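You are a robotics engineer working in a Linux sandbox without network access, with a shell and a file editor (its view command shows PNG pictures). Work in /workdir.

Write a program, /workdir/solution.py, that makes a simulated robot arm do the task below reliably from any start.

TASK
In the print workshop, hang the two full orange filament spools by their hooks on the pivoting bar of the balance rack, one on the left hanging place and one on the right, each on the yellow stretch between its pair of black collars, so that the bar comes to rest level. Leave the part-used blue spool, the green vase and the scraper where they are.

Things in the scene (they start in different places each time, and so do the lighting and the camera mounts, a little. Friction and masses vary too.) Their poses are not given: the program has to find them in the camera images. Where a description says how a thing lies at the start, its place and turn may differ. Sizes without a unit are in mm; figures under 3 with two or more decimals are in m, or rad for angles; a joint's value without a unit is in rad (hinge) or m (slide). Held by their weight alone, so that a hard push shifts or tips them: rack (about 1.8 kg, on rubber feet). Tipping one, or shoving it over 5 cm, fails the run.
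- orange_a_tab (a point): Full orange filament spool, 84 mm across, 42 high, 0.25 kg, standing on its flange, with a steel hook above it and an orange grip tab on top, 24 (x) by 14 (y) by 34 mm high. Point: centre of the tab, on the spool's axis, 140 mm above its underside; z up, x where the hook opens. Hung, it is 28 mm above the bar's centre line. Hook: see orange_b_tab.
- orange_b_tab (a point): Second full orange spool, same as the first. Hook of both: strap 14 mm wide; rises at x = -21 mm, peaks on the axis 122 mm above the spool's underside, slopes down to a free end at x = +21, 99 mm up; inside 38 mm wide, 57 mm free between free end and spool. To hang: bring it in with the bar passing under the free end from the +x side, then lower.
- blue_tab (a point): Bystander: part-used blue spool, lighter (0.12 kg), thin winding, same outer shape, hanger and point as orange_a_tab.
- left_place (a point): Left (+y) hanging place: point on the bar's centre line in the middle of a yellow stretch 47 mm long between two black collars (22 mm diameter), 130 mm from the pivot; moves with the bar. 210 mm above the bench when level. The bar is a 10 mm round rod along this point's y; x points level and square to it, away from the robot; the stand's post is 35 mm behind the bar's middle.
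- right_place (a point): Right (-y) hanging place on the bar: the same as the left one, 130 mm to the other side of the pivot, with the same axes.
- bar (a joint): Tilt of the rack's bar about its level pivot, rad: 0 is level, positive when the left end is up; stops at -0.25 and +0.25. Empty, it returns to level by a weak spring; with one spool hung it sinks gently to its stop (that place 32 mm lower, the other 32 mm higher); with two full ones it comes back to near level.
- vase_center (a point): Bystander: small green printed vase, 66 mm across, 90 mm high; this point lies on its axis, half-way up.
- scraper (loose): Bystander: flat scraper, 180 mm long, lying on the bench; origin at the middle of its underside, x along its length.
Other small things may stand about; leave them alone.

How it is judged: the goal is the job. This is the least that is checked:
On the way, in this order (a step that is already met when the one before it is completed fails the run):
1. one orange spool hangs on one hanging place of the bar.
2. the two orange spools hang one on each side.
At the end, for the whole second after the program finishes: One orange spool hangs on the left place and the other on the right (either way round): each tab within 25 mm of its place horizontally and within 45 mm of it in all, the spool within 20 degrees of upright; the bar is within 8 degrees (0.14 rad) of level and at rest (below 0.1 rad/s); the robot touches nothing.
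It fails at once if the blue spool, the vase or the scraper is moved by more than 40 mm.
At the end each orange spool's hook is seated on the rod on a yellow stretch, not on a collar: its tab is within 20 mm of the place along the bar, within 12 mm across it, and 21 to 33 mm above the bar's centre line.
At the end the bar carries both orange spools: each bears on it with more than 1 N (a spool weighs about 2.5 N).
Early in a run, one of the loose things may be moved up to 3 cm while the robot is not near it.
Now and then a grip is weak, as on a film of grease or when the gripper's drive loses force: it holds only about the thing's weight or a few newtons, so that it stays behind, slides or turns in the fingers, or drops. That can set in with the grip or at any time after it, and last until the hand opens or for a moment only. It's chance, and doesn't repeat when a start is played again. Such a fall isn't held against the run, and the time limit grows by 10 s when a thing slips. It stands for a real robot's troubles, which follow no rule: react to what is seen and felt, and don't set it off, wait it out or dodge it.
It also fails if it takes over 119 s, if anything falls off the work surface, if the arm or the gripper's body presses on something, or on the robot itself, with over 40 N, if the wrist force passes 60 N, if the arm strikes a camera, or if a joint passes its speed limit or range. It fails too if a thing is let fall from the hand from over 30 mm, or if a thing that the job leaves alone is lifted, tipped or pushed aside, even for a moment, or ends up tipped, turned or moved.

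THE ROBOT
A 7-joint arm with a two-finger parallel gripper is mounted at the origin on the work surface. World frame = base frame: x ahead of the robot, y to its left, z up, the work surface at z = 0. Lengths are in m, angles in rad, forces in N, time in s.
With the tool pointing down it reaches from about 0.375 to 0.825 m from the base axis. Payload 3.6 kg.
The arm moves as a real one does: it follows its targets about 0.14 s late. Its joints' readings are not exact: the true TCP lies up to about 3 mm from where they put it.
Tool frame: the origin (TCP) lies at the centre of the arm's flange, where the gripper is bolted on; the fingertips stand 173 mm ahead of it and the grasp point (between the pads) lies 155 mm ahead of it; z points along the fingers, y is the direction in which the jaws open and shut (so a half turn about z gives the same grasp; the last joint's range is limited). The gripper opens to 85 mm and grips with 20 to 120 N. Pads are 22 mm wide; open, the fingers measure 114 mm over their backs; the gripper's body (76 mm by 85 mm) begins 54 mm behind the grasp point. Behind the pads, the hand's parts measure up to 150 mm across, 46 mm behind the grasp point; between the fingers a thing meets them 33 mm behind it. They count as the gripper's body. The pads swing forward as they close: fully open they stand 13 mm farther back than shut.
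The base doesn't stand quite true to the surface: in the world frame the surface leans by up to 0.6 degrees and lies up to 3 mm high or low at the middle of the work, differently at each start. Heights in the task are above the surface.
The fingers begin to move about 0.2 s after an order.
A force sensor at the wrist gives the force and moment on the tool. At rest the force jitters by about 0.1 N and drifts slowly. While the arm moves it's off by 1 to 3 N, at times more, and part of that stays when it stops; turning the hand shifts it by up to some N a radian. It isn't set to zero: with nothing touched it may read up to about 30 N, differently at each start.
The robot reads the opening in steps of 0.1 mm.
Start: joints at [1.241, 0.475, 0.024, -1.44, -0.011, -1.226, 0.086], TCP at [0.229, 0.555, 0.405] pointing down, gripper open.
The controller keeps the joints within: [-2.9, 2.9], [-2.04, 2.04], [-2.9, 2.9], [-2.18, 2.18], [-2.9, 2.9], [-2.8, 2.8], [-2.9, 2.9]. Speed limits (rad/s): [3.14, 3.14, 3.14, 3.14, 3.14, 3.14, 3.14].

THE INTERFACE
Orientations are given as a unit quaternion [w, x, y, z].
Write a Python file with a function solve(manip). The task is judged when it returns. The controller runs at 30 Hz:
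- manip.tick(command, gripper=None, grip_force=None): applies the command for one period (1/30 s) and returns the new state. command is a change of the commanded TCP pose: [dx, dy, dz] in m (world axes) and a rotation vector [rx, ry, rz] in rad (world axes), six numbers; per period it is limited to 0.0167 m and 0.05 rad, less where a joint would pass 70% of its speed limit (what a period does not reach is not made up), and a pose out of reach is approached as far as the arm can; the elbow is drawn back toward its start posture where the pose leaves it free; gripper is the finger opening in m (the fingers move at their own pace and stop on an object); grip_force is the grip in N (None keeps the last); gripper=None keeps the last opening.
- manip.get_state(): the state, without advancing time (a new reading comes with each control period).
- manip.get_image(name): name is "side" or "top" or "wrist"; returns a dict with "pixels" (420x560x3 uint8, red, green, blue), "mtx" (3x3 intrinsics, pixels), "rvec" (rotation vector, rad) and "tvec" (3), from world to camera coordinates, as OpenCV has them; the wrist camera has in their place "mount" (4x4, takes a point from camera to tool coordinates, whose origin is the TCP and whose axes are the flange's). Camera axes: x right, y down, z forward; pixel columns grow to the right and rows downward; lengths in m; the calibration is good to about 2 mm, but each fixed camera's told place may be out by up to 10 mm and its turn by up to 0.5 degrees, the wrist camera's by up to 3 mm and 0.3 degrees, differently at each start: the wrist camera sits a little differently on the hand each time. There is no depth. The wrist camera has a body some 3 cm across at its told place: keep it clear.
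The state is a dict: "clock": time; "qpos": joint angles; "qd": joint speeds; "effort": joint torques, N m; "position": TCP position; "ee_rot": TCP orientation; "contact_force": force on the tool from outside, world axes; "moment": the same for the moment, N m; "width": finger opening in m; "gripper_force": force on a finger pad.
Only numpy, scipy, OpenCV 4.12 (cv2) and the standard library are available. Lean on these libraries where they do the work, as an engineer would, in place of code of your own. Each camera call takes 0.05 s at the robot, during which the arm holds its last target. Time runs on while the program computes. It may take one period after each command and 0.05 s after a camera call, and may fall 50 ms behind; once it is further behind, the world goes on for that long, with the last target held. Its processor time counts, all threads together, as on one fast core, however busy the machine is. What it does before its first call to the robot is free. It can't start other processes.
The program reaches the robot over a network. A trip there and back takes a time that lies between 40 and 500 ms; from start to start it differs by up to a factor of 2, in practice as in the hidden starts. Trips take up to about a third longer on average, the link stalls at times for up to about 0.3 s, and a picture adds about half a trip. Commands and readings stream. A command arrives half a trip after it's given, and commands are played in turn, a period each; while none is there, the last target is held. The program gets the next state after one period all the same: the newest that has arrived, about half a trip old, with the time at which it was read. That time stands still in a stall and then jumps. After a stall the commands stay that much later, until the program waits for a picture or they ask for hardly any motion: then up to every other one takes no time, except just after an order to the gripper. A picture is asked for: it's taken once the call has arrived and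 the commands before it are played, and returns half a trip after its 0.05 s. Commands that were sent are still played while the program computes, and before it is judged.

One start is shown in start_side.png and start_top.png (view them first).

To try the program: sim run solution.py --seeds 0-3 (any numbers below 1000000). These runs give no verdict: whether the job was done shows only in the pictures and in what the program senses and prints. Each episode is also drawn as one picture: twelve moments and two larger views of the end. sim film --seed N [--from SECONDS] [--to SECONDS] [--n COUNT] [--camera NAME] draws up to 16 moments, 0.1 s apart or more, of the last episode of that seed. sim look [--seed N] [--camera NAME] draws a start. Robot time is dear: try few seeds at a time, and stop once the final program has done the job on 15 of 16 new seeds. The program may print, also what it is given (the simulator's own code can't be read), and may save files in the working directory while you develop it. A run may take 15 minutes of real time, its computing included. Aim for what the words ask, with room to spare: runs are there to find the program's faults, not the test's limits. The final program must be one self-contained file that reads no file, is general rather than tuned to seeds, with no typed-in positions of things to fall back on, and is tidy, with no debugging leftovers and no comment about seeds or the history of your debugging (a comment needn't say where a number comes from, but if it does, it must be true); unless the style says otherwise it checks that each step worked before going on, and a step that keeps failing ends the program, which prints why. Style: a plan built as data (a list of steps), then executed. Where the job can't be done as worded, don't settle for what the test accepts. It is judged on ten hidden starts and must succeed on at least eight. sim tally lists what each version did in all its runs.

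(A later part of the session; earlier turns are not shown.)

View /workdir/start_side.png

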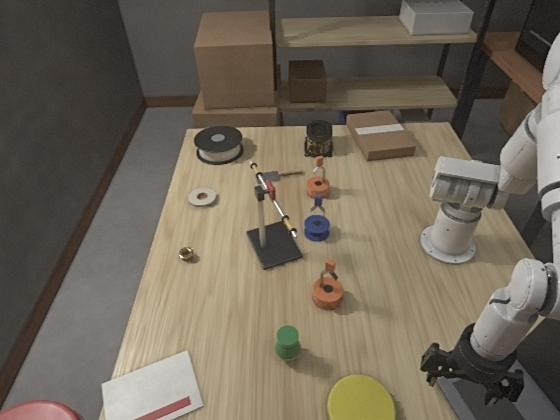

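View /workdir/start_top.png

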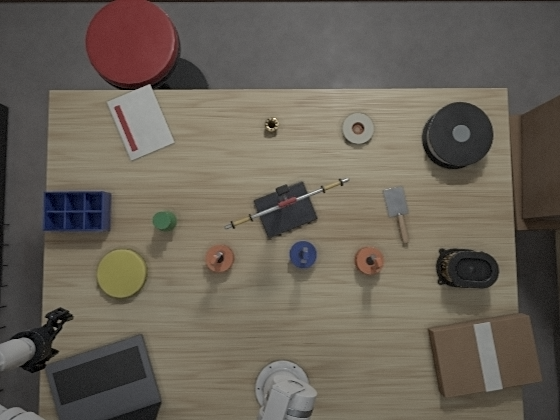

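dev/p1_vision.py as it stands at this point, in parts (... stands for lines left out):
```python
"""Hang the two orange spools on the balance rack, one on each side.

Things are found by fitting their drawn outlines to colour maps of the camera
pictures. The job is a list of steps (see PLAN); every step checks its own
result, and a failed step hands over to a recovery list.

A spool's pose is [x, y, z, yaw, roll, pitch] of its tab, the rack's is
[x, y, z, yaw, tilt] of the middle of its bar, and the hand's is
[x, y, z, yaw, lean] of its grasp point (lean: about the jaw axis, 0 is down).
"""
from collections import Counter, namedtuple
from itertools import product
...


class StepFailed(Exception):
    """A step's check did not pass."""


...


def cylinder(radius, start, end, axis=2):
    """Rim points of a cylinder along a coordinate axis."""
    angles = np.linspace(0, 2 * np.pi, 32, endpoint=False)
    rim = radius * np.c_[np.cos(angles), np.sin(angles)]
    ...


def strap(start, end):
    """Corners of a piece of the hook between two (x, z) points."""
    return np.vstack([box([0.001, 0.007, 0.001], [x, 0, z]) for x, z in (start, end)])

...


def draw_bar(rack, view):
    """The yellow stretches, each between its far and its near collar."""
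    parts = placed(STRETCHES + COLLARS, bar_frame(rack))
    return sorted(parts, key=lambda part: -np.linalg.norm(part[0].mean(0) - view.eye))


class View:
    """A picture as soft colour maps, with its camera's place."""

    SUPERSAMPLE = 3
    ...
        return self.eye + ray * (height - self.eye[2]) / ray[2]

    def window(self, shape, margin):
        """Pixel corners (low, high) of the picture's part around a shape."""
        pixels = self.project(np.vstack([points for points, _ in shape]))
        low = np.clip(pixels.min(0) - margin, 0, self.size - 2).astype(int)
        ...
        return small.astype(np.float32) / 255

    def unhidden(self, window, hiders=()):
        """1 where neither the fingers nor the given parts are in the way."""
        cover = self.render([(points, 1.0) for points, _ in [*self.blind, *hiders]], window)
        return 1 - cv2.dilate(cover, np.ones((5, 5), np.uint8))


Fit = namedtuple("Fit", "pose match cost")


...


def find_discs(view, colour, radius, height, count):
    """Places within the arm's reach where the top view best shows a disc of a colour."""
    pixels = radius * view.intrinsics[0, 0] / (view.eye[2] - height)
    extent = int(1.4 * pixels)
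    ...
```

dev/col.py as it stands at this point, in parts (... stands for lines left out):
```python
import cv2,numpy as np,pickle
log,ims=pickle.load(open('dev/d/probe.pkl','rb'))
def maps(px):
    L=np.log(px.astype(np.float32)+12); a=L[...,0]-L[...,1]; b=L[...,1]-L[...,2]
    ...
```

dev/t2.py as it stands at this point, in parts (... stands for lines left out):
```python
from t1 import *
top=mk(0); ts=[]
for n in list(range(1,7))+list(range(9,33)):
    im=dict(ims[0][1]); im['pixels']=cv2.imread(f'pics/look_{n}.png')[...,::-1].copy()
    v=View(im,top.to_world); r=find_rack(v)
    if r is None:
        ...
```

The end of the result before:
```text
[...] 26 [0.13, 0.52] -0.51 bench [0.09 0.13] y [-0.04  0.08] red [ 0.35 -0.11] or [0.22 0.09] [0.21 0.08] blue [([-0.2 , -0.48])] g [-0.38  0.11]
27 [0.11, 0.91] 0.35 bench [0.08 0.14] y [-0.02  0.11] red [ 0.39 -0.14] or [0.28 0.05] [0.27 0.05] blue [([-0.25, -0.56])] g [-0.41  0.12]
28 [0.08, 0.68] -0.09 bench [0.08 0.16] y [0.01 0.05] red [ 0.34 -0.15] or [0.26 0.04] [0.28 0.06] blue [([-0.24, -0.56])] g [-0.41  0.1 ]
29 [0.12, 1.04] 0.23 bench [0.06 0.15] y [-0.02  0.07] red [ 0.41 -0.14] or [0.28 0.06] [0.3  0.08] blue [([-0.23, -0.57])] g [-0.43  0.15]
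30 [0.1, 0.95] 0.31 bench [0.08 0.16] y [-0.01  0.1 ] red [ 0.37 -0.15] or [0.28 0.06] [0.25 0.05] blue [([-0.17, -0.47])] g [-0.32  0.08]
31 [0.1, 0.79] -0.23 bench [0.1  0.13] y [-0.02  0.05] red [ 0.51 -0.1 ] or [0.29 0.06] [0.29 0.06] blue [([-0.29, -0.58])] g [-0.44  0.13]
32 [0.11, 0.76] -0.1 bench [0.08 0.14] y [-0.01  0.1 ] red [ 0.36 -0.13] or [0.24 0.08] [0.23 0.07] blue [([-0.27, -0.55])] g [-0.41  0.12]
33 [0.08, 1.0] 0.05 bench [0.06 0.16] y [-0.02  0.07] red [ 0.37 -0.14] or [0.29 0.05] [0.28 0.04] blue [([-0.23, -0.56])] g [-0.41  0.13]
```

```bash
cd /workdir; cat > solution.py <<'E'
"""Hang the two orange spools on the balance rack, one on each side.

Things are found by fitting their drawn outlines to colour maps of the camera
pictures. The job is a list of steps (see the end of the file); each step checks
its own result, and a failed step hands over to a list of recovery steps.

Poses: a spool's is [x, y, z, yaw, roll, pitch] of its tab, the rack's is
[x, y, z, yaw, tilt] of the middle of its bar, and the hand's is
[x, y, z, yaw, lean] of its grasp point (lean is about the jaw axis, 0 is down).
"""
from collections import Counter, namedtuple
from itertools import combinations, product

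import cv2
import numpy as np
from scipy.optimize import approx_fprime, least_squares
from scipy.sparse.csgraph import dijkstra
from scipy.spatial.transform import Rotation

cv2.setNumThreads(1)

# Spool, in the frame of its tab.
TAB_HEIGHT = 0.140
TAB_HALF = np.array([0.012, 0.007, 0.017])
SPOOL_RADIUS = 0.042
FLANGE_Z = -0.098
HOOK_X, HOOK_PEAK_Z, HOOK_END_Z = 0.021, -0.018, -0.041
HUNG_HEIGHT = 0.028          # tab above the bar when the hook is seated
THREAD_RISE = 0.036          # how much higher it is while the bar passes under the free end
VASE_RADIUS, VASE_HEIGHT = 0.033, 0.090

# Rack.
BAR_HEIGHT = 0.210
BAR_HALF = 0.178
BAR_STOP = 0.25
PLACE_Y = 0.130
STRETCH_HALF = 0.0235
SIDES = {1: "left", -1: "right"}

# Arm and hand.
RATE = 30
GRASP_Z = 0.155              # grasp point ahead of the flange
CAMERA_X = 0.084             # wrist camera beside the hand's axis
WRIST_BEHIND = 0.355         # wrist centre behind the grasp point
SHOULDER = np.array([0.0, 0.0, 0.306])
REACH = (0.42, 0.865)        # shoulder to wrist centre
MAX_TWIST = 2.55             # hand's yaw against the arm's bearing
OPENING = 0.056
GRIP_FORCE = 60.0
GRIP_ABOVE_TAB = 0.004

# Motion.
SAFE_HEIGHT = 0.31           # a grasp point this high passes over everything
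CLEAR_HEIGHT = 0.325         # a spool whose tab is this high passes over the other spools
FIRST_LIFT = 0.022
RELEASE_TILT = 0.21          # the first spool is let go just short of the bar's stop
FAST, CARRY, GENTLE, SLOW = 0.40, 0.25, 0.10, 0.045
MAX_FAILURES = 4
TIME_LIMIT = 119.0

UP = np.array([0.0, 0.0, 1.0])


class StepFailed(Exception):
    """A step's check did not pass."""


class SpoolLost(StepFailed):
    """The spool is not where it was thought to be."""


class NoRoom(StepFailed):
    """The spool stands too close to something for the grip that hanging needs."""


def require(condition, reason, failure=StepFailed):
    if not condition:
        raise failure(reason)


# ---------------------------------------------------------------- geometry

def frame(rotation, origin):
    matrix = np.eye(4)
    matrix[:3, :3] = rotation.as_matrix()
    matrix[:3, 3] = origin
    return matrix


def transform(matrix, points):
    return np.asarray(points) @ matrix[:3, :3].T + matrix[:3, 3]


def heading(yaw):
    return np.array([np.cos(yaw), np.sin(yaw), 0.0])


def bearing(point):
    return np.arctan2(point[1], point[0])


def wrap(angle):
    return (angle + np.pi) % (2 * np.pi) - np.pi


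def ramp(value, zero, one):
    return np.clip((value - zero) / (one - zero), 0, 1)


def shifted(pose, offset):
    return np.r_[pose[:3] + offset, pose[3:]]


def at_level(pose, height):
    return np.r_[pose[:2], height, pose[3:]]


def spool_frame(pose):
    return frame(Rotation.from_euler("ZXY", pose[3:]), pose[:3])


def spool_pose(matrix):
    return np.r_[matrix[:3, 3], Rotation.from_matrix(matrix[:3, :3]).as_euler("ZXY")]


def standing_at(xy):
    return np.array([xy[0], xy[1], TAB_HEIGHT, 0.0, 0.0, 0.0])


def seat_of(spool):
    """Where the bar's centre lies in a seated hook."""
    return transform(spool_frame(spool), -HUNG_HEIGHT * UP)


def bar_frame(rack):
    return frame(Rotation.from_euler("ZX", rack[3:]), rack[:3])


def stand_frame(rack):
    return frame(Rotation.from_euler("z", rack[3]), rack[:3])


def on_bar(rack, along, tilt):
    return transform(bar_frame(np.r_[rack[:4], tilt]), [0, along, 0])


def hand_rotation(pose):
    return Rotation.from_euler("ZXY", [pose[3], np.pi, pose[4]])


def flange_frame(pose):
    rotation = hand_rotation(pose)
    return frame(rotation, pose[:3] - rotation.apply(GRASP_Z * UP))


def backed_off(pose, distance):
    """The hand drawn back along its own axis."""
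    return shifted(pose, -hand_rotation(pose).apply(distance * UP))


def hand_pose(point, yaw, lean=0.0):
    """A hand pose whose yaw is unwrapped the way the last joint has to turn."""
    return np.r_[point, bearing(point) + wrap(yaw - bearing(point)), lean]


def reachable(pose):
    span = np.linalg.norm(backed_off(pose, WRIST_BEHIND)[:3] - SHOULDER)
    return REACH[0] < span < REACH[1] and abs(pose[3] - bearing(pose)) < MAX_TWIST


def box(half, centre=(0, 0, 0)):
    return np.array(list(product((-1, 1), repeat=3))) * half + centre


def circle(radius, count):
    return np.array([radius * heading(angle) for angle in np.arange(count) * 2 * np.pi / count])


def cylinder(radius, start, end, axis=2):
    """Rim points of a cylinder along a coordinate axis."""
    rim = circle(radius, 32)[:, :2]
    return np.vstack([np.insert(rim, axis, level, axis=1) for level in (start, end)])


def strap(start, end):
    """Corners of a piece of the hook between two (x, z) points."""
    return np.vstack([box([0.001, 0.007, 0.001], [x, 0, z]) for x, z in (start, end)])


def finger_boxes(width):
    """(half sizes, centre) of boxes around the pads, knuckles and linkage, in the flange's frame."""
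    boxes = [([0.020, 0.064 + 0.13 * width, 0.029], [0, 0, 0.089])]
    for side in (-1, 1):
        boxes.append(([0.012, 0.008, 0.020], [0, side * (width / 2 + 0.008), 0.153]))
        boxes.append(([0.018, 0.014, 0.011], [0, side * (width / 2 + 0.019), 0.127]))
    return boxes


HAND_BOXES = [([0.039, 0.043, 0.051], [0, 0, 0.050]),      # gripper's body
              ([0.034, 0.020, 0.024], [0.070, 0, 0.026]),  # camera and its bracket
              ([0.055, 0.055, 0.075], [0, 0, -0.075])]     # the arm's last link


# ------------------------------------------------------------------ vision
# A shape is a list of (points of a convex part, shade), drawn in that order.

RISER = strap((-HOOK_X, FLANGE_Z), (-HOOK_X, HOOK_END_Z))
HUB = (cylinder(0.014, FLANGE_Z, FLANGE_Z), 0.0)
HEAD_SHAPE = [(strap((-HOOK_X, HOOK_END_Z), (0, HOOK_PEAK_Z)), 0.0),
              (strap((HOOK_X, HOOK_END_Z), (0, HOOK_PEAK_Z)), 0.0),
              (box(TAB_HALF), 1.0)]
SPOOL_SHAPE = [(cylinder(SPOOL_RADIUS, -TAB_HEIGHT, FLANGE_Z), 1.0), HUB,
               (RISER, 0.6),    # the steel mirrors the flange
               *HEAD_SHAPE]
VASE_SHAPE = [(cylinder(VASE_RADIUS - 0.004, -VASE_HEIGHT / 2, VASE_HEIGHT / 2), 1.0)]
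STRETCHES = [(cylinder(0.0053, y - STRETCH_HALF, y + STRETCH_HALF, axis=1), 1.0)
             for y in (-PLACE_Y, PLACE_Y)]
COLLARS = [(cylinder(0.011, y + end * STRETCH_HALF, y + end * (STRETCH_HALF + 0.005), axis=1), 0.0)
           for y in (-PLACE_Y, PLACE_Y) for end in (-1, 1)]
ROD = [(cylinder(0.006, -BAR_HALF, BAR_HALF, axis=1), 0.0), (box([0.007, 0.028, 0.030]), 0.0)]


def placed(shape, matrix):
    return [(transform(matrix, points), shade) for points, shade in shape]


def draw_spool(pose, view):
    return placed(SPOOL_SHAPE, spool_frame(pose))


def draw_vase(pose, view):
    return [(points + pose, shade) for points, shade in VASE_SHAPE]


def draw_bar(rack, view):
    """The yellow stretches, each between its far and its near collar."""
    parts = placed(STRETCHES + COLLARS, bar_frame(rack))
    return sorted(parts, key=lambda part: -np.linalg.norm(part[0].mean(0) - view.eye))


# `probe` is a small change of each pose entry that shows in a picture.
Model = namedtuple("Model", "colour draw probe")
ORANGE_SPOOL = Model("orange", draw_spool, np.array([0.001, 0.001, 0.002, 0.06, 0.015, 0.015]))
BLUE_SPOOL = ORANGE_SPOOL._replace(colour="blue")
VASE = Model("green", draw_vase, np.array([0.001, 0.001, 0.002]))
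BAR = Model("yellow", draw_bar, np.array([0.001, 0.001, 0.002, 0.008, 0.015]))
Fit = namedtuple("Fit", "pose match cost")


class View:
    """A picture as soft colour maps, with its camera's place."""

    SUPERSAMPLE = 3

    def __init__(self, image, camera_to_world, blind=()):
        self.intrinsics = np.asarray(image["mtx"])
        self.to_world = camera_to_world
        self.to_camera = np.linalg.inv(camera_to_world)
        self.eye = camera_to_world[:3, 3]
        self.blind = list(blind)
        self.log_colour = np.log(image["pixels"].astype(np.float32) + 12)
        self.size = np.array(self.log_colour.shape[1::-1])
        red, green, blue = cv2.split(self.log_colour)
        # Hues are taken relative to the bench, the commonest pale, warm surface in view.
        redness, warmth = red - green, green - blue
        bench = (redness + warmth > 0.15) & (redness < 0.28) & (green > np.log(70))
        redness -= np.median(redness[bench])
        warmth -= np.median(warmth[bench])
        self.maps = {
            "orange": ramp(redness, 0.06, 0.18) * ramp(warmth, -0.10, -0.04),
            "red": ramp(redness - warmth, 0.20, 0.35) * ramp(redness, 0.05, 0.15),
            "yellow": ramp(warmth - redness, 0.04, 0.20) * ramp(redness, -0.25, -0.15),
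            "blue": ramp(warmth, -0.32, -0.46),
            "green": ramp(redness, -0.18, -0.30) * ramp(warmth, -0.15, -0.05),
        }
        self.bare = (np.hypot(redness, warmth) < 0.07) & (green > np.median(green[bench]) - 0.6)

    def project(self, points):
        local = transform(self.to_camera, points) @ self.intrinsics.T
        return local[..., :2] / np.maximum(local[..., 2:], 0.02)

    def shows(self, point, border):
        pixel = self.project(point)
        return bool(np.all((pixel > border) & (pixel < self.size - border)))

    def at_height(self, pixel, height):
        ray = self.to_world[:3, :3] @ np.linalg.solve(self.intrinsics, [*pixel, 1.0])
        return self.eye + ray * (height - self.eye[2]) / ray[2]

    def pixels_per_metre(self, point):
        return self.intrinsics[0, 0] / transform(self.to_camera, point)[2]

    def window(self, shape, margin):
        """Pixel corners (low, high) of the picture's part around a shape."""
        pixels = self.project(np.vstack([points for points, _ in shape]))
        low = np.clip(pixels.min(0) - margin, 0, self.size - 2).astype(int)
        return low, np.clip(pixels.max(0) + margin, low + 2, self.size).astype(int)

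    def render(self, shape, window):
        low, high = window
        canvas = np.zeros(self.SUPERSAMPLE * (high - low)[::-1], np.uint8)
        for points, shade in shape:
            pixels = (self.project(points) - low + 0.5) * self.SUPERSAMPLE - 0.5
            outline = cv2.convexHull(np.round(pixels * 16).astype(np.int32))
            cv2.fillConvexPoly(canvas, outline, round(255 * shade), cv2.LINE_8, 4)
        small = cv2.resize(canvas, tuple(high - low), interpolation=cv2.INTER_AREA)
        return small.astype(np.float32) / 255

    def unhidden(self, window, hiders):
        """1 where neither the fingers nor the given parts are in the way."""
        cover = self.render([(points, 1.0) for points, _ in [*self.blind, *hiders]], window)
        return 1 - cv2.dilate(cover, np.ones((5, 5), np.uint8))


def crop(picture, window):
    (left, top), (right, bottom) = window
    return picture[top:bottom, left:right]


def fit(view, model, start, spread, hiders=(), blurs=(4.0, 1.2)):
    """Pose near `start` whose drawing best matches the model's colour in the view.

    `spread` is the expected error of each pose entry (0 holds it fixed). The
    result's `match` is the share of the drawn colour that the picture shows.
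    """
    spread = np.asarray(spread, float)
    free = spread > 0
    window = view.window(model.draw(start, view), 18)
    weight = view.unhidden(window, hiders)
    seen = crop(view.maps[model.colour], window) * weight

    def pose_of(steps):
        pose = np.array(start, float)
        pose[free] += steps * model.probe[free]
        return pose

    def drawn(steps):
        return view.render(model.draw(pose_of(steps), view), window) * weight

    def residuals(steps, blur):
        errors = cv2.GaussianBlur(drawn(steps) - seen, (0, 0), blur)[::2, ::2]
        return np.r_[errors.ravel(), steps * model.probe[free] / spread[free]]

    def jacobian(steps, blur):
        return approx_fprime(steps - 0.1, residuals, 0.5, blur)

    steps = np.zeros(free.sum())
    for blur in blurs:
        result = least_squares(residuals, steps, jacobian, args=(blur,),
                               x_scale=10.0, ftol=3e-3, max_nfev=8)
        steps = result.x
    drawing = drawn(steps)
    return Fit(pose_of(steps), np.minimum(drawing, seen).sum() / max(drawing.sum(), 100), result.cost)


def search(view, model, guess, reach, centre=None):
    """Shift `guess` sideways, by up to about `reach`, to where the view shows its colour."""
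    shape = model.draw(guess, view)
    centre = shape[0][0].mean(0) if centre is None else centre
    margin = int(reach * view.pixels_per_metre(centre))
    low, high = window = view.window(shape, 6)
    template = view.render(shape, window) - 0.3
    area = crop(np.pad(view.maps[model.colour], margin), (low, high + 2 * margin))
    scores = cv2.matchTemplate(area, template, cv2.TM_CCORR)
    shift = np.array(cv2.minMaxLoc(scores)[3]) - margin
    return shifted(guess, view.at_height(view.project(centre) + shift, centre[2]) - centre)


def find_discs(view, colour, radius, height, count):
    """Places within the arm's reach where the top view best shows a disc of a colour."""
    pixels = radius * view.intrinsics[0, 0] / (view.eye[2] - height)
    extent = int(1.4 * pixels)
    distance = np.hypot(*np.mgrid[-extent:extent + 1, -extent:extent + 1])
    disc, ring = distance < pixels, (distance > 1.15 * pixels) & (distance < extent)
    scores = cv2.filter2D(view.maps[colour], -1, disc / disc.sum() - ring / ring.sum())
    found = []
    while len(found) < count:
        _, best, _, pixel = cv2.minMaxLoc(scores)
        if best < 0.3:
            break
        cv2.circle(scores, pixel, int(1.6 * pixels), 0, -1)
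        point = view.at_height(pixel, height)
        if point[0] > 0.15 and 0.25 < np.hypot(*point[:2]) < 0.9:
            found.append(point)
    return found


def find_rack(view):
    """The level bar in the top view: a red hub with two dark collars to either side."""
    _, _, stats, centres = cv2.connectedComponentsWithStats((view.maps["red"] > 0.5).astype(np.uint8))
    areas = stats[:, cv2.CC_STAT_AREA]
    dark = cv2.morphologyEx(view.log_colour[..., 1], cv2.MORPH_BLACKHAT, np.ones((7, 7), np.uint8))
    dark = cv2.blur(cv2.dilate(dark, np.ones((3, 3), np.uint8)), (3, 3))
    collars = [points.mean(0)[1] for points, _ in COLLARS]
    yaws = np.radians(np.arange(-80, 81))
    offsets = np.array([np.outer(collars, heading(yaw + np.pi / 2)) for yaw in yaws])
    best_score, best = 0.25, None
    for centre in centres[(areas > 10) & (areas < 500)]:
        hub = view.at_height(centre, BAR_HEIGHT)
        darkness = cv2.remap(dark, view.project(hub + offsets).astype(np.float32), None, cv2.INTER_LINEAR)
        scores = np.sort(darkness, axis=1)[:, :2].mean(1)
        if scores.max() > best_score:
            best_score, best = scores.max(), np.r_[hub, yaws[scores.argmax()], 0.0]
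    return best


def half_turned(spool):
    return spool_pose(spool_frame(spool) @ np.diag([-1.0, -1.0, 1.0, 1.0]))


def riser_evidence(view, spool, hiders):
    """Pixels that speak for the riser being where the pose has it, less those for a half turn."""
    window = view.window(draw_spool(spool, view), 2)
    flange_shape = [(cylinder(SPOOL_RADIUS - 0.002, FLANGE_Z, FLANGE_Z), 1.0), HUB,
                    *[(points, 0.0) for points, _ in HEAD_SHAPE]]
    flange = view.render(placed(flange_shape, spool_frame(spool)), window) * view.unhidden(window, hiders)
    flange = cv2.erode(flange, np.ones((3, 3), np.uint8))
    if (flange > 0.9).sum() < 100:
        return 0.0
    colours = crop(view.log_colour, window)
    contrast = np.abs(colours - np.median(colours[flange > 0.9], axis=0)).max(2)
    steel = 2 * ramp(contrast, 0.08, 0.28) - 1
    here, opposite = (view.render(placed([(RISER, 1.0)], spool_frame(pose)), window)
                      for pose in (spool, half_turned(spool)))
    return float((steel * flange * (here - opposite)).sum())


class Floor:
    """How far each spot of the bench is from anything on it, the orange spools aside."""

    def __init__(self, view, spools):
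        self.view = view
        self.scale = view.pixels_per_metre(view.at_height(view.size / 2, 0))
        bare = view.bare.astype(np.uint8)
        for spool in spools:
            cv2.circle(bare, view.project(spool).round().astype(int), int(0.062 * self.scale), 1, -1)
        bare = cv2.morphologyEx(bare, cv2.MORPH_CLOSE, np.ones((3, 3), np.uint8))
        self.distance = cv2.distanceTransform(bare, cv2.DIST_L2, 3) / self.scale

    def room(self, points):
        """Free bench around a spool standing under each point."""
        pixels = np.clip(self.view.project(points * [1, 1, 0]), 0, self.view.size - 1).astype(int)
        return self.distance[pixels[..., 1], pixels[..., 0]] - SPOOL_RADIUS


# ---------------------------------------------------------------- planning
# Obstacles are spheres, rows of [x, y, z, radius]. Costs are in metres of travel.

def spheres(points, radius):
    return np.c_[points, np.full(len(points), radius)]


SPOOL_SPHERES = np.vstack([spheres(circle(0.022, 10) + (FLANGE_Z - 0.020) * UP, 0.022),
                           spheres(np.outer([-0.080, -0.060, -0.040], UP), 0.024),
                           spheres(np.outer([-0.012, 0.005], UP), 0.017)])
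VASE_SPHERES = spheres(np.vstack([circle(0.014, 6) + z * UP for z in (-0.025, 0, 0.028)]), 0.020)
BAR_SPHERES = np.vstack([spheres(np.outer(np.linspace(-0.170, 0.170, 35), [0, 1, 0]), 0.011),
                         spheres(np.zeros((1, 3)), 0.032)])
STAND_SPHERES = spheres(np.outer(np.linspace(-0.20, 0.005, 10), UP) + [0.035, 0, 0], 0.020)
COLLISION = 100.0
Grasp = namedtuple("Grasp", "pose turn")
Hang = namedtuple("Hang", "side facing standoff")


def moved_spheres(local, matrix):
    return np.c_[transform(matrix, local[:, :3]), local[:, 3]]


def outside_distance(excess):
    """Distance from a box, given how far a point exceeds its half sizes on each axis."""
    return np.linalg.norm(np.maximum(excess, 0), axis=-1)


def spool_clearance(tabs, obstacles):
    """Gap between the obstacles and an upright spool with its tab at each point."""
    offsets = obstacles[:, :3] - tabs[:, None]
    radial, height = np.hypot(offsets[..., 0], offsets[..., 1]), offsets[..., 2]
    gaps = [outside_distance(np.stack([radial - radius, np.maximum(low - height, height - high)], -1))
            for radius, low, high in ((SPOOL_RADIUS, -TAB_HEIGHT, FLANGE_Z), (0.024, FLANGE_Z, TAB_HALF[2]))]
    return (np.min(gaps, axis=0) - obstacles[:, 3]).min(1)


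def hand_clearance(points, pose, width, obstacles):
    """Gap between the obstacles and the hand, turned as in `pose`, with its grasp point at each point."""
    local = (obstacles[:, :3] - points[:, None]) @ hand_rotation(pose).as_matrix() + GRASP_Z * UP
    gaps = [outside_distance(np.abs(local - centre) - half) for half, centre in HAND_BOXES + finger_boxes(width)]
    return (np.min(gaps, axis=0) - obstacles[:, 3]).min(1)


def sampled(corners, spacing=0.012):
    return np.vstack([np.linspace(a[:3], b[:3], 2 + int(np.linalg.norm(b[:3] - a[:3]) / spacing))
                      for a, b in zip(corners, corners[1:])])


def crowding(gaps, least=0.005):
    """Cost of passing with these gaps: small when they are wide, prohibitive below `least`."""
    return 0.08 * (ramp(gaps, 0.045, 0) ** 2).sum() + COLLISION * (gaps.min() < least)


class Scene:
    """What is known of the bench, and the choices made from it."""

    def __init__(self):
        self.rack = None
        self.floor = None
        self.bystanders = []     # [model, pose]
        self.loose = []          # orange spools on the bench, but for the one being handled
        self.hung = {}           # side: spool

    def obstacles(self, rack=True, loose=True):
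        groups = [np.array([[0.0, 0.0, 0.1, 0.12]])]    # the robot's base
        for model, pose in self.bystanders:
            groups.append((VASE_SPHERES if model is VASE else SPOOL_SPHERES) + np.r_[pose[:3], 0])
        for spool in [*(self.loose if loose else []), *self.hung.values()]:
            groups.append(moved_spheres(SPOOL_SPHERES, spool_frame(spool)))
        if rack:
            groups.append(moved_spheres(BAR_SPHERES, bar_frame(self.rack)))
            groups.append(moved_spheres(STAND_SPHERES, stand_frame(self.rack)))
        return np.vstack(groups)

    def bar_parts(self):
        return placed(ROD + COLLARS, bar_frame(self.rack))

    def hiders(self, view):
        """Parts that may stand between a camera and the spool being handled."""
        others = [*self.loose, *self.hung.values(), *(pose for model, pose in self.bystanders if model is not VASE)]
        return self.bar_parts() + [part for pose in others for part in draw_spool(pose, view)]

    def track(self, view):
        """Follow the standing things that a close view shows, in case they were moved."""
        standing = [*self.bystanders, *([ORANGE_SPOOL, pose] for pose in self.loose)]
        for model, pose in standing:
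            if view.shows(pose[:3], 30) and view.shows(pose[:3] * [1, 1, 0], 50):
                spread = np.r_[0.02, 0.02, np.zeros(len(pose) - 2)]
                found = fit(view, model, search(view, model, pose, 0.04), spread, self.bar_parts(), (2.0,))
                if found.match > 0.75:
                    pose[:] = found.pose

    def viewpoint(self, spool, preferred):
        """Hand pose for a slanting look at a spool, past the rack, from near a preferred bearing."""
        obstacles, yaw = self.obstacles(), bearing(spool)
        options = []
        for angle in np.radians([-90, -60, -30, 0, 30, 60, 90]):
            eye = spool[:3] + 0.15 * heading(yaw + angle) + 0.02 * heading(yaw)
            pose = hand_pose(at_level(eye, SAFE_HEIGHT) - CAMERA_X * heading(yaw), yaw)
            sight = sampled([at_level(spool[:3], 0.08), at_level(eye, SAFE_HEIGHT + 0.124)])
            gap = (np.linalg.norm(obstacles[:, :3] - sight[:, None], axis=2) - obstacles[:, 3]).min()
            cost = ramp(gap, 0.05, 0) + 0.3 * abs(np.sin(yaw + angle - preferred)) + COLLISION * (not reachable(pose))
            options.append((cost, pose))
        return min(options, key=lambda option: option[0])[1]

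    def grasps(self, spool, turns, leans):
        """(cost, grasp) for each way to the tab that is in reach and free."""
        obstacles = self.obstacles()
        for turn, lean in product(turns, leans):
            pose = hand_pose(spool[:3] + GRIP_ABOVE_TAB * UP, spool[3] + turn, lean)
            corners = [*entry_path(pose), pose]
            cost = crowding(hand_clearance(sampled(corners), pose, OPENING, obstacles)) + 0.3 * abs(lean)
            if cost < COLLISION and all(map(reachable, corners)):
                yield cost, Grasp(pose, turn)

    def hang_path(self, hang, along, start_tilt, end_tilt):
        """Places of the hook's seat: beside the bar, around it, on it, and down with it."""
        place = on_bar(self.rack, along, start_tilt)
        beside = place - hang.standoff * heading(self.rack[3] + hang.facing)
        sinking = [on_bar(self.rack, along, tilt) for tilt in np.linspace(start_tilt, end_tilt, 4)]
        return [beside + THREAD_RISE * UP, place + THREAD_RISE * UP, *sinking]

    def hangs(self, side, second):
        """(cost, hang) for bringing a hook to one place from the front or from behind."""
        obstacles = self.obstacles(rack=False, loose=second == bool(self.hung))
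        tilts = (side * BAR_STOP, 0.0) if second else (0.0, -side * BAR_STOP)
        for facing, standoff in product((0.0, np.pi), (0.10, 0.07)):
            hang = Hang(side, facing, standoff)
            tabs = sampled(self.hang_path(hang, side * PLACE_Y, *tilts)) + HUNG_HEIGHT * UP
            cost = crowding(spool_clearance(tabs, obstacles)) + 0.1 * facing + 5 * (0.10 - standoff)
            if reachable(hand_pose(at_level(tabs[0], CLEAR_HEIGHT), bearing(tabs[0]))):
                yield cost, hang

    def choose_hang(self, spool):
        """The cheapest pair of a grasp and a way to the bar, or None."""
        second = bool(self.hung)
        grasps = list(self.grasps(spool, (np.pi / 2, -np.pi / 2), (0.0,)))
        options = []
        for side in set(SIDES) - set(self.hung):
            later = 0.0
            for other in self.loose:
                later = np.linalg.norm(other[:2] - on_bar(self.rack, -side * PLACE_Y, 0)[:2])
                later += min(cost for cost, _ in self.hangs(-side, True))
            for (grasp_cost, grasp), (hang_cost, hang) in product(grasps, self.hangs(side, second)):
                beside = self.hang_path(hang, side * PLACE_Y, self.rack[4], 0)[0]
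                goal = hand_pose(beside + HUNG_HEIGHT * UP, self.rack[3] + hang.facing + grasp.turn)
                twist = abs(goal[3] - grasp.pose[3]) + abs(grasp.pose[3] - bearing(grasp.pose))
                behind = transform(np.linalg.inv(stand_frame(self.rack)), spool[:3])[0] > 0
                detour = 0.3 * (behind != bool(hang.facing))
                travel = np.linalg.norm(goal[:2] - spool[:2]) + 0.05 * twist + detour
                if reachable(goal) and hang_cost < COLLISION:
                    options.append((grasp_cost + hang_cost + travel + later, grasp, hang))
        return min(options, key=lambda option: option[0])[1:] if options else None

    def low_move_cost(self, corners, pose):
        """Cost of taking a just lifted spool through these grasp points without turning the hand."""
        points, obstacles = sampled(corners), self.obstacles()
        gaps = np.minimum(spool_clearance(points - GRIP_ABOVE_TAB * UP, obstacles),
                          hand_clearance(points, pose, 2 * TAB_HALF[0], obstacles))
        cost = crowding(gaps, least=min(0.005, gaps[0] - 0.001)) + np.linalg.norm(corners[-1][:2] - pose[:2])
        low = points[(points[:, 2] < pose[2] + 0.02) & (np.linalg.norm(points[:, :2] - pose[:2], axis=1) > 0.01)]
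        return cost + 0.05 * (self.floor.room(low) < 0).sum() + COLLISION * (not all(map(reachable, corners)))

    def free_spot(self, grasp, spool):
        """(cost, shift) of a short slide to bare bench where the spool can be gripped upright."""
        lifted = shifted(grasp.pose, FIRST_LIFT * UP)
        options = [(COLLISION, None)]
        for shift in np.vstack([circle(radius, 12) for radius in (0.05, 0.085, 0.12)]):
            if self.floor.room(spool[:3] + shift) > 0.008:
                regrips = self.grasps(shifted(spool, shift), (np.pi / 2, -np.pi / 2), (0.0,))
                cost = min((cost for cost, _ in regrips), default=COLLISION)
                options.append((cost + self.low_move_cost([lifted, shifted(lifted, shift)], lifted), shift))
        return min(options, key=lambda option: option[0])

    def level_route(self, start, goal):
        """(cost, corners) of the best way for a carried spool between two grasp points of one height."""
        obstacles = self.obstacles()
        around = [(x, y, 0) for x, y in [*product((-0.12, -0.24), (-0.29, -0.13, 0, 0.13, 0.29)),
                                         *product((0.11,), (-0.29, 0.29))]]
        vias = [at_level(point, goal[2]) for point in transform(stand_frame(self.rack), around)]
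        nodes = [start, goal, *(via for via in vias if reachable(hand_pose(via, bearing(via))))]
        costs = np.zeros((len(nodes), len(nodes)))
        for i, j in combinations(range(len(nodes)), 2):
            points = sampled([nodes[i], nodes[j]])
            gaps = spool_clearance(points - GRIP_ABOVE_TAB * UP, obstacles)
            over_things = 0.015 * (self.floor.room(points) < 0).sum()
            costs[i, j] = 0.2 + np.linalg.norm(nodes[i] - nodes[j]) + crowding(gaps) + over_things
        totals, previous = dijkstra(costs, directed=False, indices=1, return_predecessors=True)
        route = [0]
        while route[-1] != 1:
            route.append(previous[route[-1]])
        return totals[0], [nodes[i] for i in route]

    def carry_path(self, start, goal):
        """Hand poses that take a just lifted spool out from under the bar, up, and over to `goal`."""
        options = []
        for height in {goal[2], max(goal[2], CLEAR_HEIGHT + GRIP_ABOVE_TAB)}:
            exits = [[shifted(start, shift), at_level(shifted(start, shift), height)]
                     for shift in np.vstack([np.zeros(3), circle(0.035, 8), circle(0.07, 8)])]
            costs = [self.low_move_cost([start, *corners], start) + 0.1 * (index > 0)
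                     for index, corners in enumerate(exits)]
            low, high = exits[int(np.argmin(costs))]
            cost, route = self.level_route(high[:3], at_level(goal[:3], height))
            lengths = np.cumsum(np.linalg.norm(np.diff(route, axis=0), axis=1) + 1e-6)
            turning = [np.r_[point, start[3:] + (goal[3:] - start[3:]) * length / lengths[-1]]
                       for point, length in zip(route[1:], lengths)]
            options.append((min(costs) + cost + 2 * height, [low, high, *turning, goal]))
        cost, path = min(options, key=lambda option: option[0])
        return path if cost < COLLISION else None


def entry_path(pose):
    """Hand poses from the safe height down to where the last look before a grasp is taken."""
    far = backed_off(pose, 0.13 if pose[4] else 0.06)
    return [at_level(far, SAFE_HEIGHT), far, backed_off(pose, 0.06)]


# --------------------------------------------------------------------- arm

class Arm:
    """Smooth, guarded moves of the hand, and pictures taken at rest."""

    def __init__(self, manip):
        self.manip = manip
        self.state = manip.get_state()
        self.holding = False
        self.pose = np.zeros(5)
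        self.synchronise()

    def measured_flange(self):
        return frame(Rotation.from_quat(self.state["ee_rot"], scalar_first=True), self.state["position"])

    def synchronise(self):
        """At rest, take the measured pose as the one that the next move starts from."""
        self.flange = self.measured_flange()
        jaw_axis, finger_axis = self.flange[:3, 1], self.flange[:3, 2]
        yaw = bearing(jaw_axis) + np.pi / 2
        lean = np.arcsin(finger_axis @ heading(yaw))
        self.pose = hand_pose(transform(self.flange, GRASP_Z * UP), yaw, lean)

    def tick(self, command=(0,) * 6, **gripper):
        self.state = self.manip.tick(np.asarray(command, float), **gripper)
        if self.holding and self.state["width"] < 0.010:
            self.holding = False
            raise SpoolLost("the spool slid out of the fingers")

    def wait(self, seconds):
        for _ in range(round(seconds * RATE)):
            self.tick()

    def move(self, corners, speed, max_force=15.0):
        """Go through the corners in one smooth motion; stop if the hand meets something."""
        corners = np.array([self.pose, *corners])
        legs = np.abs(np.diff(corners, axis=0))
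        paces = np.maximum(np.linalg.norm(legs[:, :3], axis=1) / speed, legs[:, 3:].max(1) / 1.2)
        knots = np.r_[0, np.cumsum(paces + 1e-6)]
        phase = np.linspace(0, 1, int(RATE * (1.57 * knots[-1] + 0.3)) + 1)[1:]
        resting_force = self.state["contact_force"]
        for progress in knots[-1] * (1 - np.cos(np.pi * phase)) / 2:
            self.pose = np.array([np.interp(progress, knots, column) for column in corners.T])
            flange = flange_frame(self.pose)
            turn = Rotation.from_matrix(flange[:3, :3] @ self.flange[:3, :3].T).as_rotvec()
            command, self.flange = np.r_[flange[:3, 3] - self.flange[:3, 3], turn], flange
            self.tick(command)
            force = np.linalg.norm(np.subtract(self.state["contact_force"], resting_force))
            require(force < max_force, f"the hand met a force of {force:.0f} N")

    def visit(self, poses, speed):
        """Go to each pose in turn, stopping at each."""
        for pose in poses:
            if np.abs(pose - self.pose).max() > 0.001:
                self.move([pose], speed)

    def travel(self, pose):
        """Rise to the safe height if need be, then cross to a pose."""
        if self.pose[2] < SAFE_HEIGHT - 0.01:
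            self.visit([at_level(self.pose, SAFE_HEIGHT)], FAST)
        self.visit([pose], FAST)

    def close(self):
        """Shut the fingers and return the opening at which they stop."""
        self.tick(gripper=0.0, grip_force=GRIP_FORCE)
        widths = []
        while len(widths) < 3 * RATE:
            self.tick()
            widths.append(self.state["width"])
            if len(widths) > 8 and widths[-1] < OPENING - 0.01 and np.ptp(widths[-8:]) < 0.0004:
                break
        return widths[-1]

    def open(self):
        self.holding = False
        for _ in range(3 * RATE):
            self.tick(gripper=OPENING)
            if self.state["width"] > OPENING - 0.008:
                return
        raise StepFailed("the fingers did not open")

    def look(self):
        """A wrist view, taken once the arm has come to rest."""
        self.wait(0.4)
        for _ in range(4):
            image = self.manip.get_image("wrist")
            self.tick()
            if np.abs(self.state["qd"]).max() < 0.06:
                break
        self.synchronise()
        fingers = [(box(half, centre), 1.0) for half, centre in finger_boxes(self.state["width"])]
        return View(image, self.flange @ image["mount"], placed(fingers, self.flange))

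    def look_from_top(self):
        image = self.manip.get_image("top")
        to_camera = frame(Rotation.from_rotvec(np.ravel(image["rvec"])), np.ravel(image["tvec"]))
        return View(image, np.linalg.inv(to_camera))


# ------------------------------------------------------------------- steps

class Job:
    """The steps, and what they hand on to each other."""

    SURE_OF_RISER = 120      # pixels of evidence

    def __init__(self, manip):
        self.arm = Arm(manip)
        self.scene = Scene()
        self.parked = self.arm.pose.copy()
        self.spool = None        # the spool being handled
        self.in_hand = None      # its frame in the flange's
        self.evidence = 0.0      # for the way its hook opens
        self.grasp = self.hang = self.slide = None
        self.trail = []          # hand poses since the grip, for the way back

    # Looking.

    def survey(self):
        """Find everything in the top view, with the arm out of the way."""
        arm, scene = self.arm, self.scene
        if np.linalg.norm(arm.pose[:2] - self.parked[:2]) > 0.05:
            arm.travel(at_level(self.parked, SAFE_HEIGHT))
        view = arm.look_from_top()
        if scene.rack is None:
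            scene.rack = find_rack(view)
        require(scene.rack is not None, "the rack is not in the top view", SpoolLost)
        flange_height = TAB_HEIGHT + FLANGE_Z
        discs = find_discs(view, "orange", SPOOL_RADIUS, flange_height, 2)
        require(len(discs) == 2, "the top view does not show two orange spools", SpoolLost)
        self.spool, scene.loose = None, [standing_at(disc) for disc in discs]
        scene.floor = Floor(view, discs)
        scene.bystanders = (
            [[BLUE_SPOOL, standing_at(disc)] for disc in find_discs(view, "blue", SPOOL_RADIUS, flange_height, 2)]
            + [[VASE, at_level(disc, VASE_HEIGHT / 2)] for disc in find_discs(view, "green", 0.03, 0.06, 2)])

    def hung_spool(self, view, side):
        """The spool that hangs at a place, or None."""
        rack, fits = self.scene.rack, []
        for tilt in (0.0, -side * BAR_STOP):
            guess = np.r_[on_bar(rack, side * PLACE_Y, tilt) + HUNG_HEIGHT * UP, rack[3], 0, 0]
            parts = placed(ROD + COLLARS, bar_frame(np.r_[rack[:4], tilt]))
            found = fit(view, ORANGE_SPOOL, guess, [0.01, 0.02, 0.04, 0, 0.1, 0.1], parts, (4.0,))
            if found.match > 0.6:
                fits.append(fit(view, ORANGE_SPOOL, found.pose, [0.01, 0.01, 0.02, 0.1, 0.1, 0.1], parts, (1.2,)))
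        if not fits:
            return None
        best = max(fits, key=lambda found: found.match)
        across, along, height = transform(np.linalg.inv(stand_frame(rack)), seat_of(best.pose))
        there = abs(across) < 0.02 and abs(along - side * PLACE_Y) < 0.04 and abs(height) < 0.048
        return best.pose if there and best.match > 0.75 else None

    def measure_rack(self):
        """From above the bar, measure its pose and see what hangs on it."""
        arm, scene = self.arm, self.scene
        above = at_level(scene.rack[:3], 0.355) + 0.015 * heading(scene.rack[3])
        arm.travel(hand_pose(above, scene.rack[3]))
        view = arm.look()
        scene.hung = {side: spool for side in SIDES if (spool := self.hung_spool(view, side)) is not None}
        if scene.hung:
            heights = [side * (seat_of(spool)[2] - scene.rack[2]) for side, spool in scene.hung.items()]
            guess = np.r_[scene.rack[:4], np.mean(heights) / PLACE_Y]
            spread = [0.005, 0.005, 0.001, 0.02, 0.2]
        else:
            guess = search(view, BAR, np.r_[scene.rack[:4], 0.0], 0.04, scene.rack[:3])
            spread = [0.02, 0.02, 0.005, 0.1, 0.005]
        heads = [part for spool in scene.hung.values() for part in placed(HEAD_SHAPE, spool_frame(spool))]
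        found = fit(view, BAR, guess, spread, heads)
        require(found.match > 0.5, "the yellow stretches are not where they were expected", SpoolLost)
        scene.rack = found.pose
        while len(scene.loose) + len(scene.hung) > 2:
            gaps = [min(np.linalg.norm(spool[:2] - hung[:2]) for hung in scene.hung.values()) for spool in scene.loose]
            scene.loose.pop(int(np.argmin(gaps)))
        scene.track(view)

    def see_spool(self, view, guess):
        """Fit the standing spool in a view and add to the evidence for the way its hook opens."""
        hiders = self.scene.hiders(view)
        found = fit(view, ORANGE_SPOOL, guess, [0.01, 0.01, 0.004, 0.5, 0.05, 0.05], hiders)
        require(found.match > 0.8, "no upright spool is where it was expected", SpoolLost)
        self.spool = found.pose
        self.evidence += riser_evidence(view, self.spool, hiders)
        if self.evidence < 0:
            self.spool, self.evidence = half_turned(self.spool), -self.evidence

    def inspect(self):
        """Take on the loose spool nearest to the bar; find its pose and the way its hook opens."""
        arm, scene = self.arm, self.scene
        if self.spool is None:
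            bar = moved_spheres(BAR_SPHERES, bar_frame(scene.rack))[:, :2]
            gaps = [np.linalg.norm(bar - spool[:2], axis=1).min() for spool in scene.loose]
            self.spool = scene.loose.pop(int(np.argmin(gaps)))
        self.evidence = 0.0
        preferred = bearing(self.spool)
        for slant in (0.6, -0.6, 0.0):
            arm.travel(scene.viewpoint(self.spool, preferred))
            view = arm.look()
            scene.track(view)
            guess = search(view, ORANGE_SPOOL, self.spool, 0.045)
            fits = [fit(view, ORANGE_SPOOL, guess + [0, 0, 0, turn, 0, 0], [0.02, 0.02, 0, 3, 0, 0],
                        scene.hiders(view), (2.0,)) for turn in np.radians([-60, 0, 60])]
            best = min(fits, key=lambda found: found.cost).pose
            self.see_spool(view, best if np.cos(best[3] - guess[3]) > 0 else half_turned(best))
            if self.evidence > self.SURE_OF_RISER:
                return
            preferred = self.spool[3] + slant
        raise StepFailed("cannot tell which way the hook opens")

    def see_held(self, view):
        """Measure the held spool; return how far its hook has shifted in the hand since the last look."""
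        expected = spool_pose(self.arm.flange @ self.in_hand)
        found = fit(view, ORANGE_SPOOL, expected, [0.004, 0.004, 0.02, 0.15, 0.1, 0.1], self.scene.hiders(view))
        require(found.match > 0.75, "the spool is not in the hand as it was gripped")
        self.spool = found.pose
        self.in_hand = np.linalg.inv(self.arm.flange) @ spool_frame(self.spool)
        return np.linalg.norm(seat_of(self.spool) - seat_of(expected))

    # Picking up.

    def plan_hang(self):
        choice = self.scene.choose_hang(self.spool)
        require(choice is not None, "no free way to grip and hang the spool where it stands", NoRoom)
        self.grasp, self.hang = choice

    def plan_slide(self):
        """Choose any grasp that can slide the spool to a roomier spot."""
        grasps = self.scene.grasps(self.spool, np.radians([0, 90, 180, 270]), (0.0, 0.45, -0.45, 0.8, -0.8))
        for _, grasp in sorted(grasps, key=lambda option: option[0]):
            cost, shift = self.scene.free_spot(grasp, self.spool)
            if cost < COLLISION:
                self.grasp, self.slide = grasp, shift
                return
        raise SpoolLost("the hand cannot get at the spool's tab")

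    def approach(self):
        """Bring the open hand to just above the tab and aim it from there."""
        arm, planned = self.arm, self.spool
        first, *rest = entry_path(self.grasp.pose)
        arm.tick(gripper=OPENING)
        arm.travel(first)
        self.trail = [first]
        arm.visit(rest, CARRY)
        self.trail += rest
        self.see_spool(arm.look(), planned)
        offset, turn = self.spool[:3] - planned[:3], wrap(self.spool[3] - planned[3])
        require(np.linalg.norm(offset) < 0.015 and abs(turn) < 0.4, "the close look disagrees with the first")
        self.grasp = self.grasp._replace(pose=self.grasp.pose + np.r_[offset, turn, 0])

    def grip(self):
        arm = self.arm
        arm.move([self.grasp.pose], GENTLE, max_force=10.0)
        arm.wait(0.1)
        width = arm.close()
        tab = 2 * TAB_HALF[0 if abs(np.sin(self.grasp.turn)) > 0.5 else 1]
        require(abs(width - tab) < 0.004, f"the fingers stopped at {1000 * width:.0f} mm, not on the tab")
        arm.holding = True
        self.in_hand = np.linalg.inv(arm.flange) @ spool_frame(self.spool)
        self.trail.append(self.grasp.pose)

    def lift(self):
        """Raise the spool a little and see that it came along."""
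        lifted = shifted(self.grasp.pose, FIRST_LIFT * UP)
        self.arm.move([lifted], GENTLE)
        slip = self.see_held(self.arm.look())
        require(slip < 0.007, f"the spool slipped {1000 * slip:.0f} mm as it was lifted")
        self.trail.append(lifted)

    def slide_aside(self):
        """Carry the spool low to the roomier spot and make that the place where it is set down."""
        pose = shifted(self.grasp.pose, self.slide)
        self.arm.move([shifted(pose, FIRST_LIFT * UP)], GENTLE)
        self.grasp = self.grasp._replace(pose=pose)
        self.trail = [*entry_path(pose), pose]

    # Hanging.

    def seat_path(self):
        """Hand poses that take the held hook along the chosen way onto the bar."""
        scene, side = self.scene, self.hang.side
        along, end_tilt = side * PLACE_Y, -side * RELEASE_TILT
        if scene.hung:
            other = transform(np.linalg.inv(bar_frame(scene.rack)), seat_of(scene.hung[-side]))[1]
            along, end_tilt = side * np.clip(abs(other), PLACE_Y - 0.009, PLACE_Y + 0.009), 0.0
        path = scene.hang_path(self.hang, along, scene.rack[4], end_tilt)
        hand = hand_pose(path[0], scene.rack[3] + self.hang.facing + self.grasp.turn)
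        seat = transform(flange_frame(hand) @ self.in_hand, -HUNG_HEIGHT * UP)
        return [shifted(hand, point - seat) for point in path]

    def follow(self, poses, speed):
        """Visit poses, noting each on the trail."""
        for pose in poses:
            self.arm.visit([pose], speed)
            self.trail.append(pose)

    def carry(self):
        path = self.scene.carry_path(self.arm.pose, self.seat_path()[0])
        require(path is not None, "no free way to carry the spool to the bar")
        self.follow(path, CARRY)

    def line_up(self):
        """Measure hook and bar in one picture, so that the camera's errors cancel."""
        arm, scene = self.arm, self.scene
        view = arm.look()
        self.see_held(view)
        sunk = transform(self.in_hand, np.zeros(3))[2] - GRASP_Z - GRIP_ABOVE_TAB
        require(sunk < 0.012, f"the spool has slid {1000 * sunk:.0f} mm down in the fingers")
        require(np.hypot(*self.spool[4:]) < 0.15, "the spool has turned in the fingers")
        require(self.evidence + riser_evidence(view, self.spool, scene.hiders(view)) > self.SURE_OF_RISER / 2,
                "the hook seems to open the wrong way")
        place = on_bar(scene.rack, self.hang.side * PLACE_Y, scene.rack[4])
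        guess = search(view, BAR, scene.rack, 0.035, place)
        found = fit(view, BAR, guess, [0.01, 0.01, 0, 0, 0], placed(HEAD_SHAPE, spool_frame(self.spool)))
        require(found.match > 0.6, "the yellow stretch is not beside the hook")
        scene.rack = found.pose
        self.follow(self.seat_path()[:1], GENTLE)

    def thread(self):
        """Pass the hook's free end over the bar and see that the bar is inside."""
        around = self.seat_path()[1]
        self.arm.move([around], GENTLE, max_force=7.0)
        self.trail.append(around)
        self.see_held(self.arm.look())
        rack = self.scene.rack
        place = on_bar(rack, self.hang.side * PLACE_Y, rack[4])
        across, _, height = transform(np.linalg.inv(spool_frame(self.spool)), place)
        require(abs(across) < 0.013 and FLANGE_Z < height < HOOK_PEAK_Z, "the bar is not inside the hook")

    def lower(self):
        """Seat the hook and ride the bar down: nearly to its stop, or back to level."""
        path = self.seat_path()[2:]
        self.arm.move(path, SLOW, max_force=10.0)
        self.arm.wait(0.3)

    def release(self):
        self.arm.open()
        self.spool, self.trail = None, []

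    def check_hung(self):
        """Each hook sits on its yellow stretch, and the bar lies as that load should make it."""
        scene = self.scene
        require(len(scene.hung) + len(scene.loose) == 2, "the spool does not hang on the bar", SpoolLost)
        for side, spool in scene.hung.items():
            across, along, height = transform(np.linalg.inv(bar_frame(scene.rack)), seat_of(spool))
            require(abs(along - side * PLACE_Y) < 0.021 and abs(across) < 0.010 and abs(height) < 0.010,
                    f"the {SIDES[side]} hook is not seated on its yellow stretch", SpoolLost)

    def check_level(self):
        """Both spools hang and the bar has come to rest level."""
        for _ in range(5):
            before = self.scene.rack[4]
            self.arm.wait(0.5)
            self.measure_rack()
            if abs(self.scene.rack[4] - before) < 0.015:
                break
        self.check_hung()
        tilt = self.scene.rack[4]
        require(abs(tilt) < 0.12, f"the bar rests {np.degrees(tilt):.0f} degrees off level", SpoolLost)
        print(f"Both spools hang; the bar rests {np.degrees(tilt):.1f} degrees off level.")

    # Recovery.

    def set_down(self):
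        """If the spool is still in the hand, take it back along the trail and stand it down."""
        arm = self.arm
        if not arm.holding:
            return
        sunk = max(transform(self.in_hand, np.zeros(3))[2] - GRASP_Z - GRIP_ABOVE_TAB, 0)
        while not np.array_equal(self.trail[-1], self.grasp.pose):
            arm.visit([shifted(self.trail.pop(), sunk * UP)], CARRY)
        arm.move([shifted(self.trail.pop(), (sunk + 0.001) * UP)], SLOW, max_force=12.0)
        self.spool = np.r_[standing_at(self.grasp.pose)[:3], self.grasp.pose[3] - self.grasp.turn, 0, 0]

    def withdraw(self):
        """Open the hand and leave by the way that is known to be free."""
        arm = self.arm
        arm.open()
        if abs(arm.pose[4]) > 0.1:
            arm.visit([backed_off(arm.pose, 0.13)], CARRY)
        arm.visit([at_level(arm.pose, max(arm.pose[2] + 0.03, SAFE_HEIGHT))], CARRY)
        self.trail = []


# -------------------------------------------------------------------- plan

FIND_ALL = [Job.survey, Job.measure_rack]
PICK_UP = [Job.approach, Job.grip, Job.lift]
HANG_ONE = [Job.inspect, Job.plan_hang, *PICK_UP, Job.carry, Job.line_up, Job.thread, Job.lower,
            Job.release, Job.withdraw, Job.measure_rack, Job.check_hung]
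RECOVERY = {
    StepFailed: [Job.set_down, Job.withdraw],
    SpoolLost: [Job.set_down, Job.withdraw, *FIND_ALL],
    NoRoom: [Job.plan_slide, *PICK_UP, Job.slide_aside, Job.set_down, Job.withdraw],
}


def remaining_plan(job):
    """The steps that are still to do, given what hangs on the bar."""
    return HANG_ONE * (2 - len(job.scene.hung)) + [Job.check_level]


def execute(job, steps, failures):
    """Run a list of steps; return the recovery steps if one fails, else an empty list."""
    for step in steps:
        try:
            step(job)
        except StepFailed as failure:
            failures[step] += 1
            print(f"{job.arm.state['clock']:.1f} s, {step.__name__}: {failure}")
            if failures[step] >= MAX_FAILURES:
                raise StepFailed(f"step '{step.__name__}' keeps failing: {failure}") from failure
            return RECOVERY[type(failure)]
    return []


def solve(manip):
    job, failures = Job(manip), Counter()
    preparation = FIND_ALL
    try:
        while preparation:
            preparation = execute(job, preparation, failures) or execute(job, remaining_plan(job), failures)
    except StepFailed as failure:
        print(f"Giving up: {failure}")
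E
cat > dev/mk.py <<'E'
# builds dev/run.py = solution + logging wrapper (+ optional extra file)
import sys
src=open('solution.py').read()
extra=open(sys.argv[1]).read() if len(sys.argv)>1 else ''
open('dev/run.py','w').write(src+'''
import pickle,time,os
np.set_printoptions(precision=4,suppress=True,linewidth=170)
LOG=dict(states=[],views=[],fits=[],steps=[]); CUR=['']
_vi=View.__init__
def _init(self,image,T,blind=()):
    _vi(self,image,T,blind); self.idx=len(LOG['views']); LOG['views'].append((CUR[0],image,T,list(blind)))
View.__init__=_init
_fit=fit
def fit(view,model,start,spread,hiders=(),blurs=(4.0,1.2)):
    f=_fit(view,model,start,spread,hiders,blurs); LOG['fits'].append((view.idx,model.colour,np.array(start),f.pose.copy(),float(f.match),float(f.cost),list(spread),list(hiders),blurs)); return f
_ex=execute
def execute(job,steps,failures):
    def w(step):
        def g(job):
            CUR[0]=step.__name__; t=job.arm.state['clock']; LOG['steps'].append((t,CUR[0]))
            step(job); n=CUR[0]; sc=job.scene; x=''
            if n=='measure_rack': x=f"rack {sc.rack} "+' '.join(f"{s}:{1000*transform(np.linalg.inv(bar_frame(sc.rack)),seat_of(p)).round(4)} rp{p[4:].round(2)}" for s,p in sc.hung.items())
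            if n in('inspect','approach'): x=f"{job.spool} ev {job.evidence:.0f}"
            if n=='plan_hang': x=f"{job.hang} turn {job.grasp.turn:.2f}"
            if n=='plan_slide': x=f"{job.grasp} {job.slide}"
            if n=='grip': x=f"w {job.arm.state['width']:.4f} f {job.arm.state['gripper_force']:.1f}"
            if n in('lift','line_up','thread'): x=f"inhand {(1000*job.in_hand[:3,3]).round(1)} ypr {job.spool[3:].round(3)}"+(f" rack {sc.rack[:2]}" if n=='line_up' else '')
            if x: print(f"{t:5.1f} {n} {x}")
        g.__name__=step.__name__; return g
    return _ex(job,[W.setdefault(s,w(s)) for s in steps],failures)
W={}
_tick=Arm.tick
def _t(self,*a,**k):
    try: _tick(self,*a,**k)
    finally: LOG['states'].append((CUR[0],self.state,self.pose.copy()))
Arm.tick=_t
_solve=solve
def solve(manip):
    try: _solve(manip)
    finally:
        name=f"dev/d/r{int(time.time()*1000)%10**9}_{int(abs(manip.get_state()['contact_force'][0])*1e4)}.pkl"
        pickle.dump(LOG,open(name,'wb')); print('log',name)
'''+extra)
E
python3 dev/mk.py
cat > dev/t4.py <<'E'
import sys,time,pickle; sys.path.insert(0,'.')
from solution import *
np.set_printoptions(precision=3,suppress=True,linewidth=150)
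log,ims=pickle.load(open('dev/d/probe.pkl','rb'))
class M:
    def get_state(s): return ims[0][2]
    def get_image(s,n): return s.im
rng=np.random.default_rng(0); fl=[]
for n in list(range(1,7))+list(range(9,33)):
    m=M(); m.im=dict(ims[0][1]); m.im['pixels']=cv2.imread(f'pics/look_{n}.png')[...,::-1].copy()
    j=Job(m); j.survey(); sc=j.scene; out=[]
    if n<7: fl.append(cv2.addWeighted(m.im['pixels'][...,::-1].copy(),.6,cv2.cvtColor(((sc.floor.distance>0)*255).astype(np.uint8),8),.4,0))
    t=time.process_time()
    for k in range(2):
        bar = moved_spheres(BAR_SPHERES, bar_frame(sc.rack))[:, :2]
        j.spool=sc.loose.pop(int(np.argmin([np.linalg.norm(bar - s[:2], axis=1).min() for s in sc.loose]))); j.spool[3]=rng.uniform(-3,3)
        try: j.plan_hang()
        except NoRoom:
            try: j.plan_slide()
            except StepFailed: out.append('STUCK');break
            out.append(f'slide{j.slide[:2]} lean{j.grasp.pose[4]}'); j.spool=shifted(j.spool,j.slide); j.plan_hang()
        j.in_hand=np.linalg.inv(flange_frame(j.grasp.pose))@spool_frame(j.spool)
        st=shifted(j.grasp.pose,FIRST_LIFT*UP); p=sc.carry_path(st,j.seat_path()[0])
        if p is None: out.append('NOPATH');break
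        out.append(f"side{j.hang.side} f{j.hang.facing:.0f} so{j.hang.standoff} exit{np.linalg.norm(p[0]-st):.2f} h{p[1][2]:.3f} via{len(p)-4} gap{spool_clearance(sampled(p)-.004*UP,sc.obstacles()).min():.3f} dyaw{p[-1][3]-st[3]:.1f} |")
        sc.rack[4]=-j.hang.side*.25; sc.hung[j.hang.side]=np.r_[on_bar(sc.rack,j.hang.side*.13,sc.rack[4])+.028*UP,0,0,0]
    print(n if n<7 else n+1,len(sc.bystanders),*out,round(time.process_time()-t,2))
cv2.imwrite('m.png',np.vstack([np.hstack(fl[:3]),np.hstack(fl[3:])]))
E
python3 dev/t4.py
```

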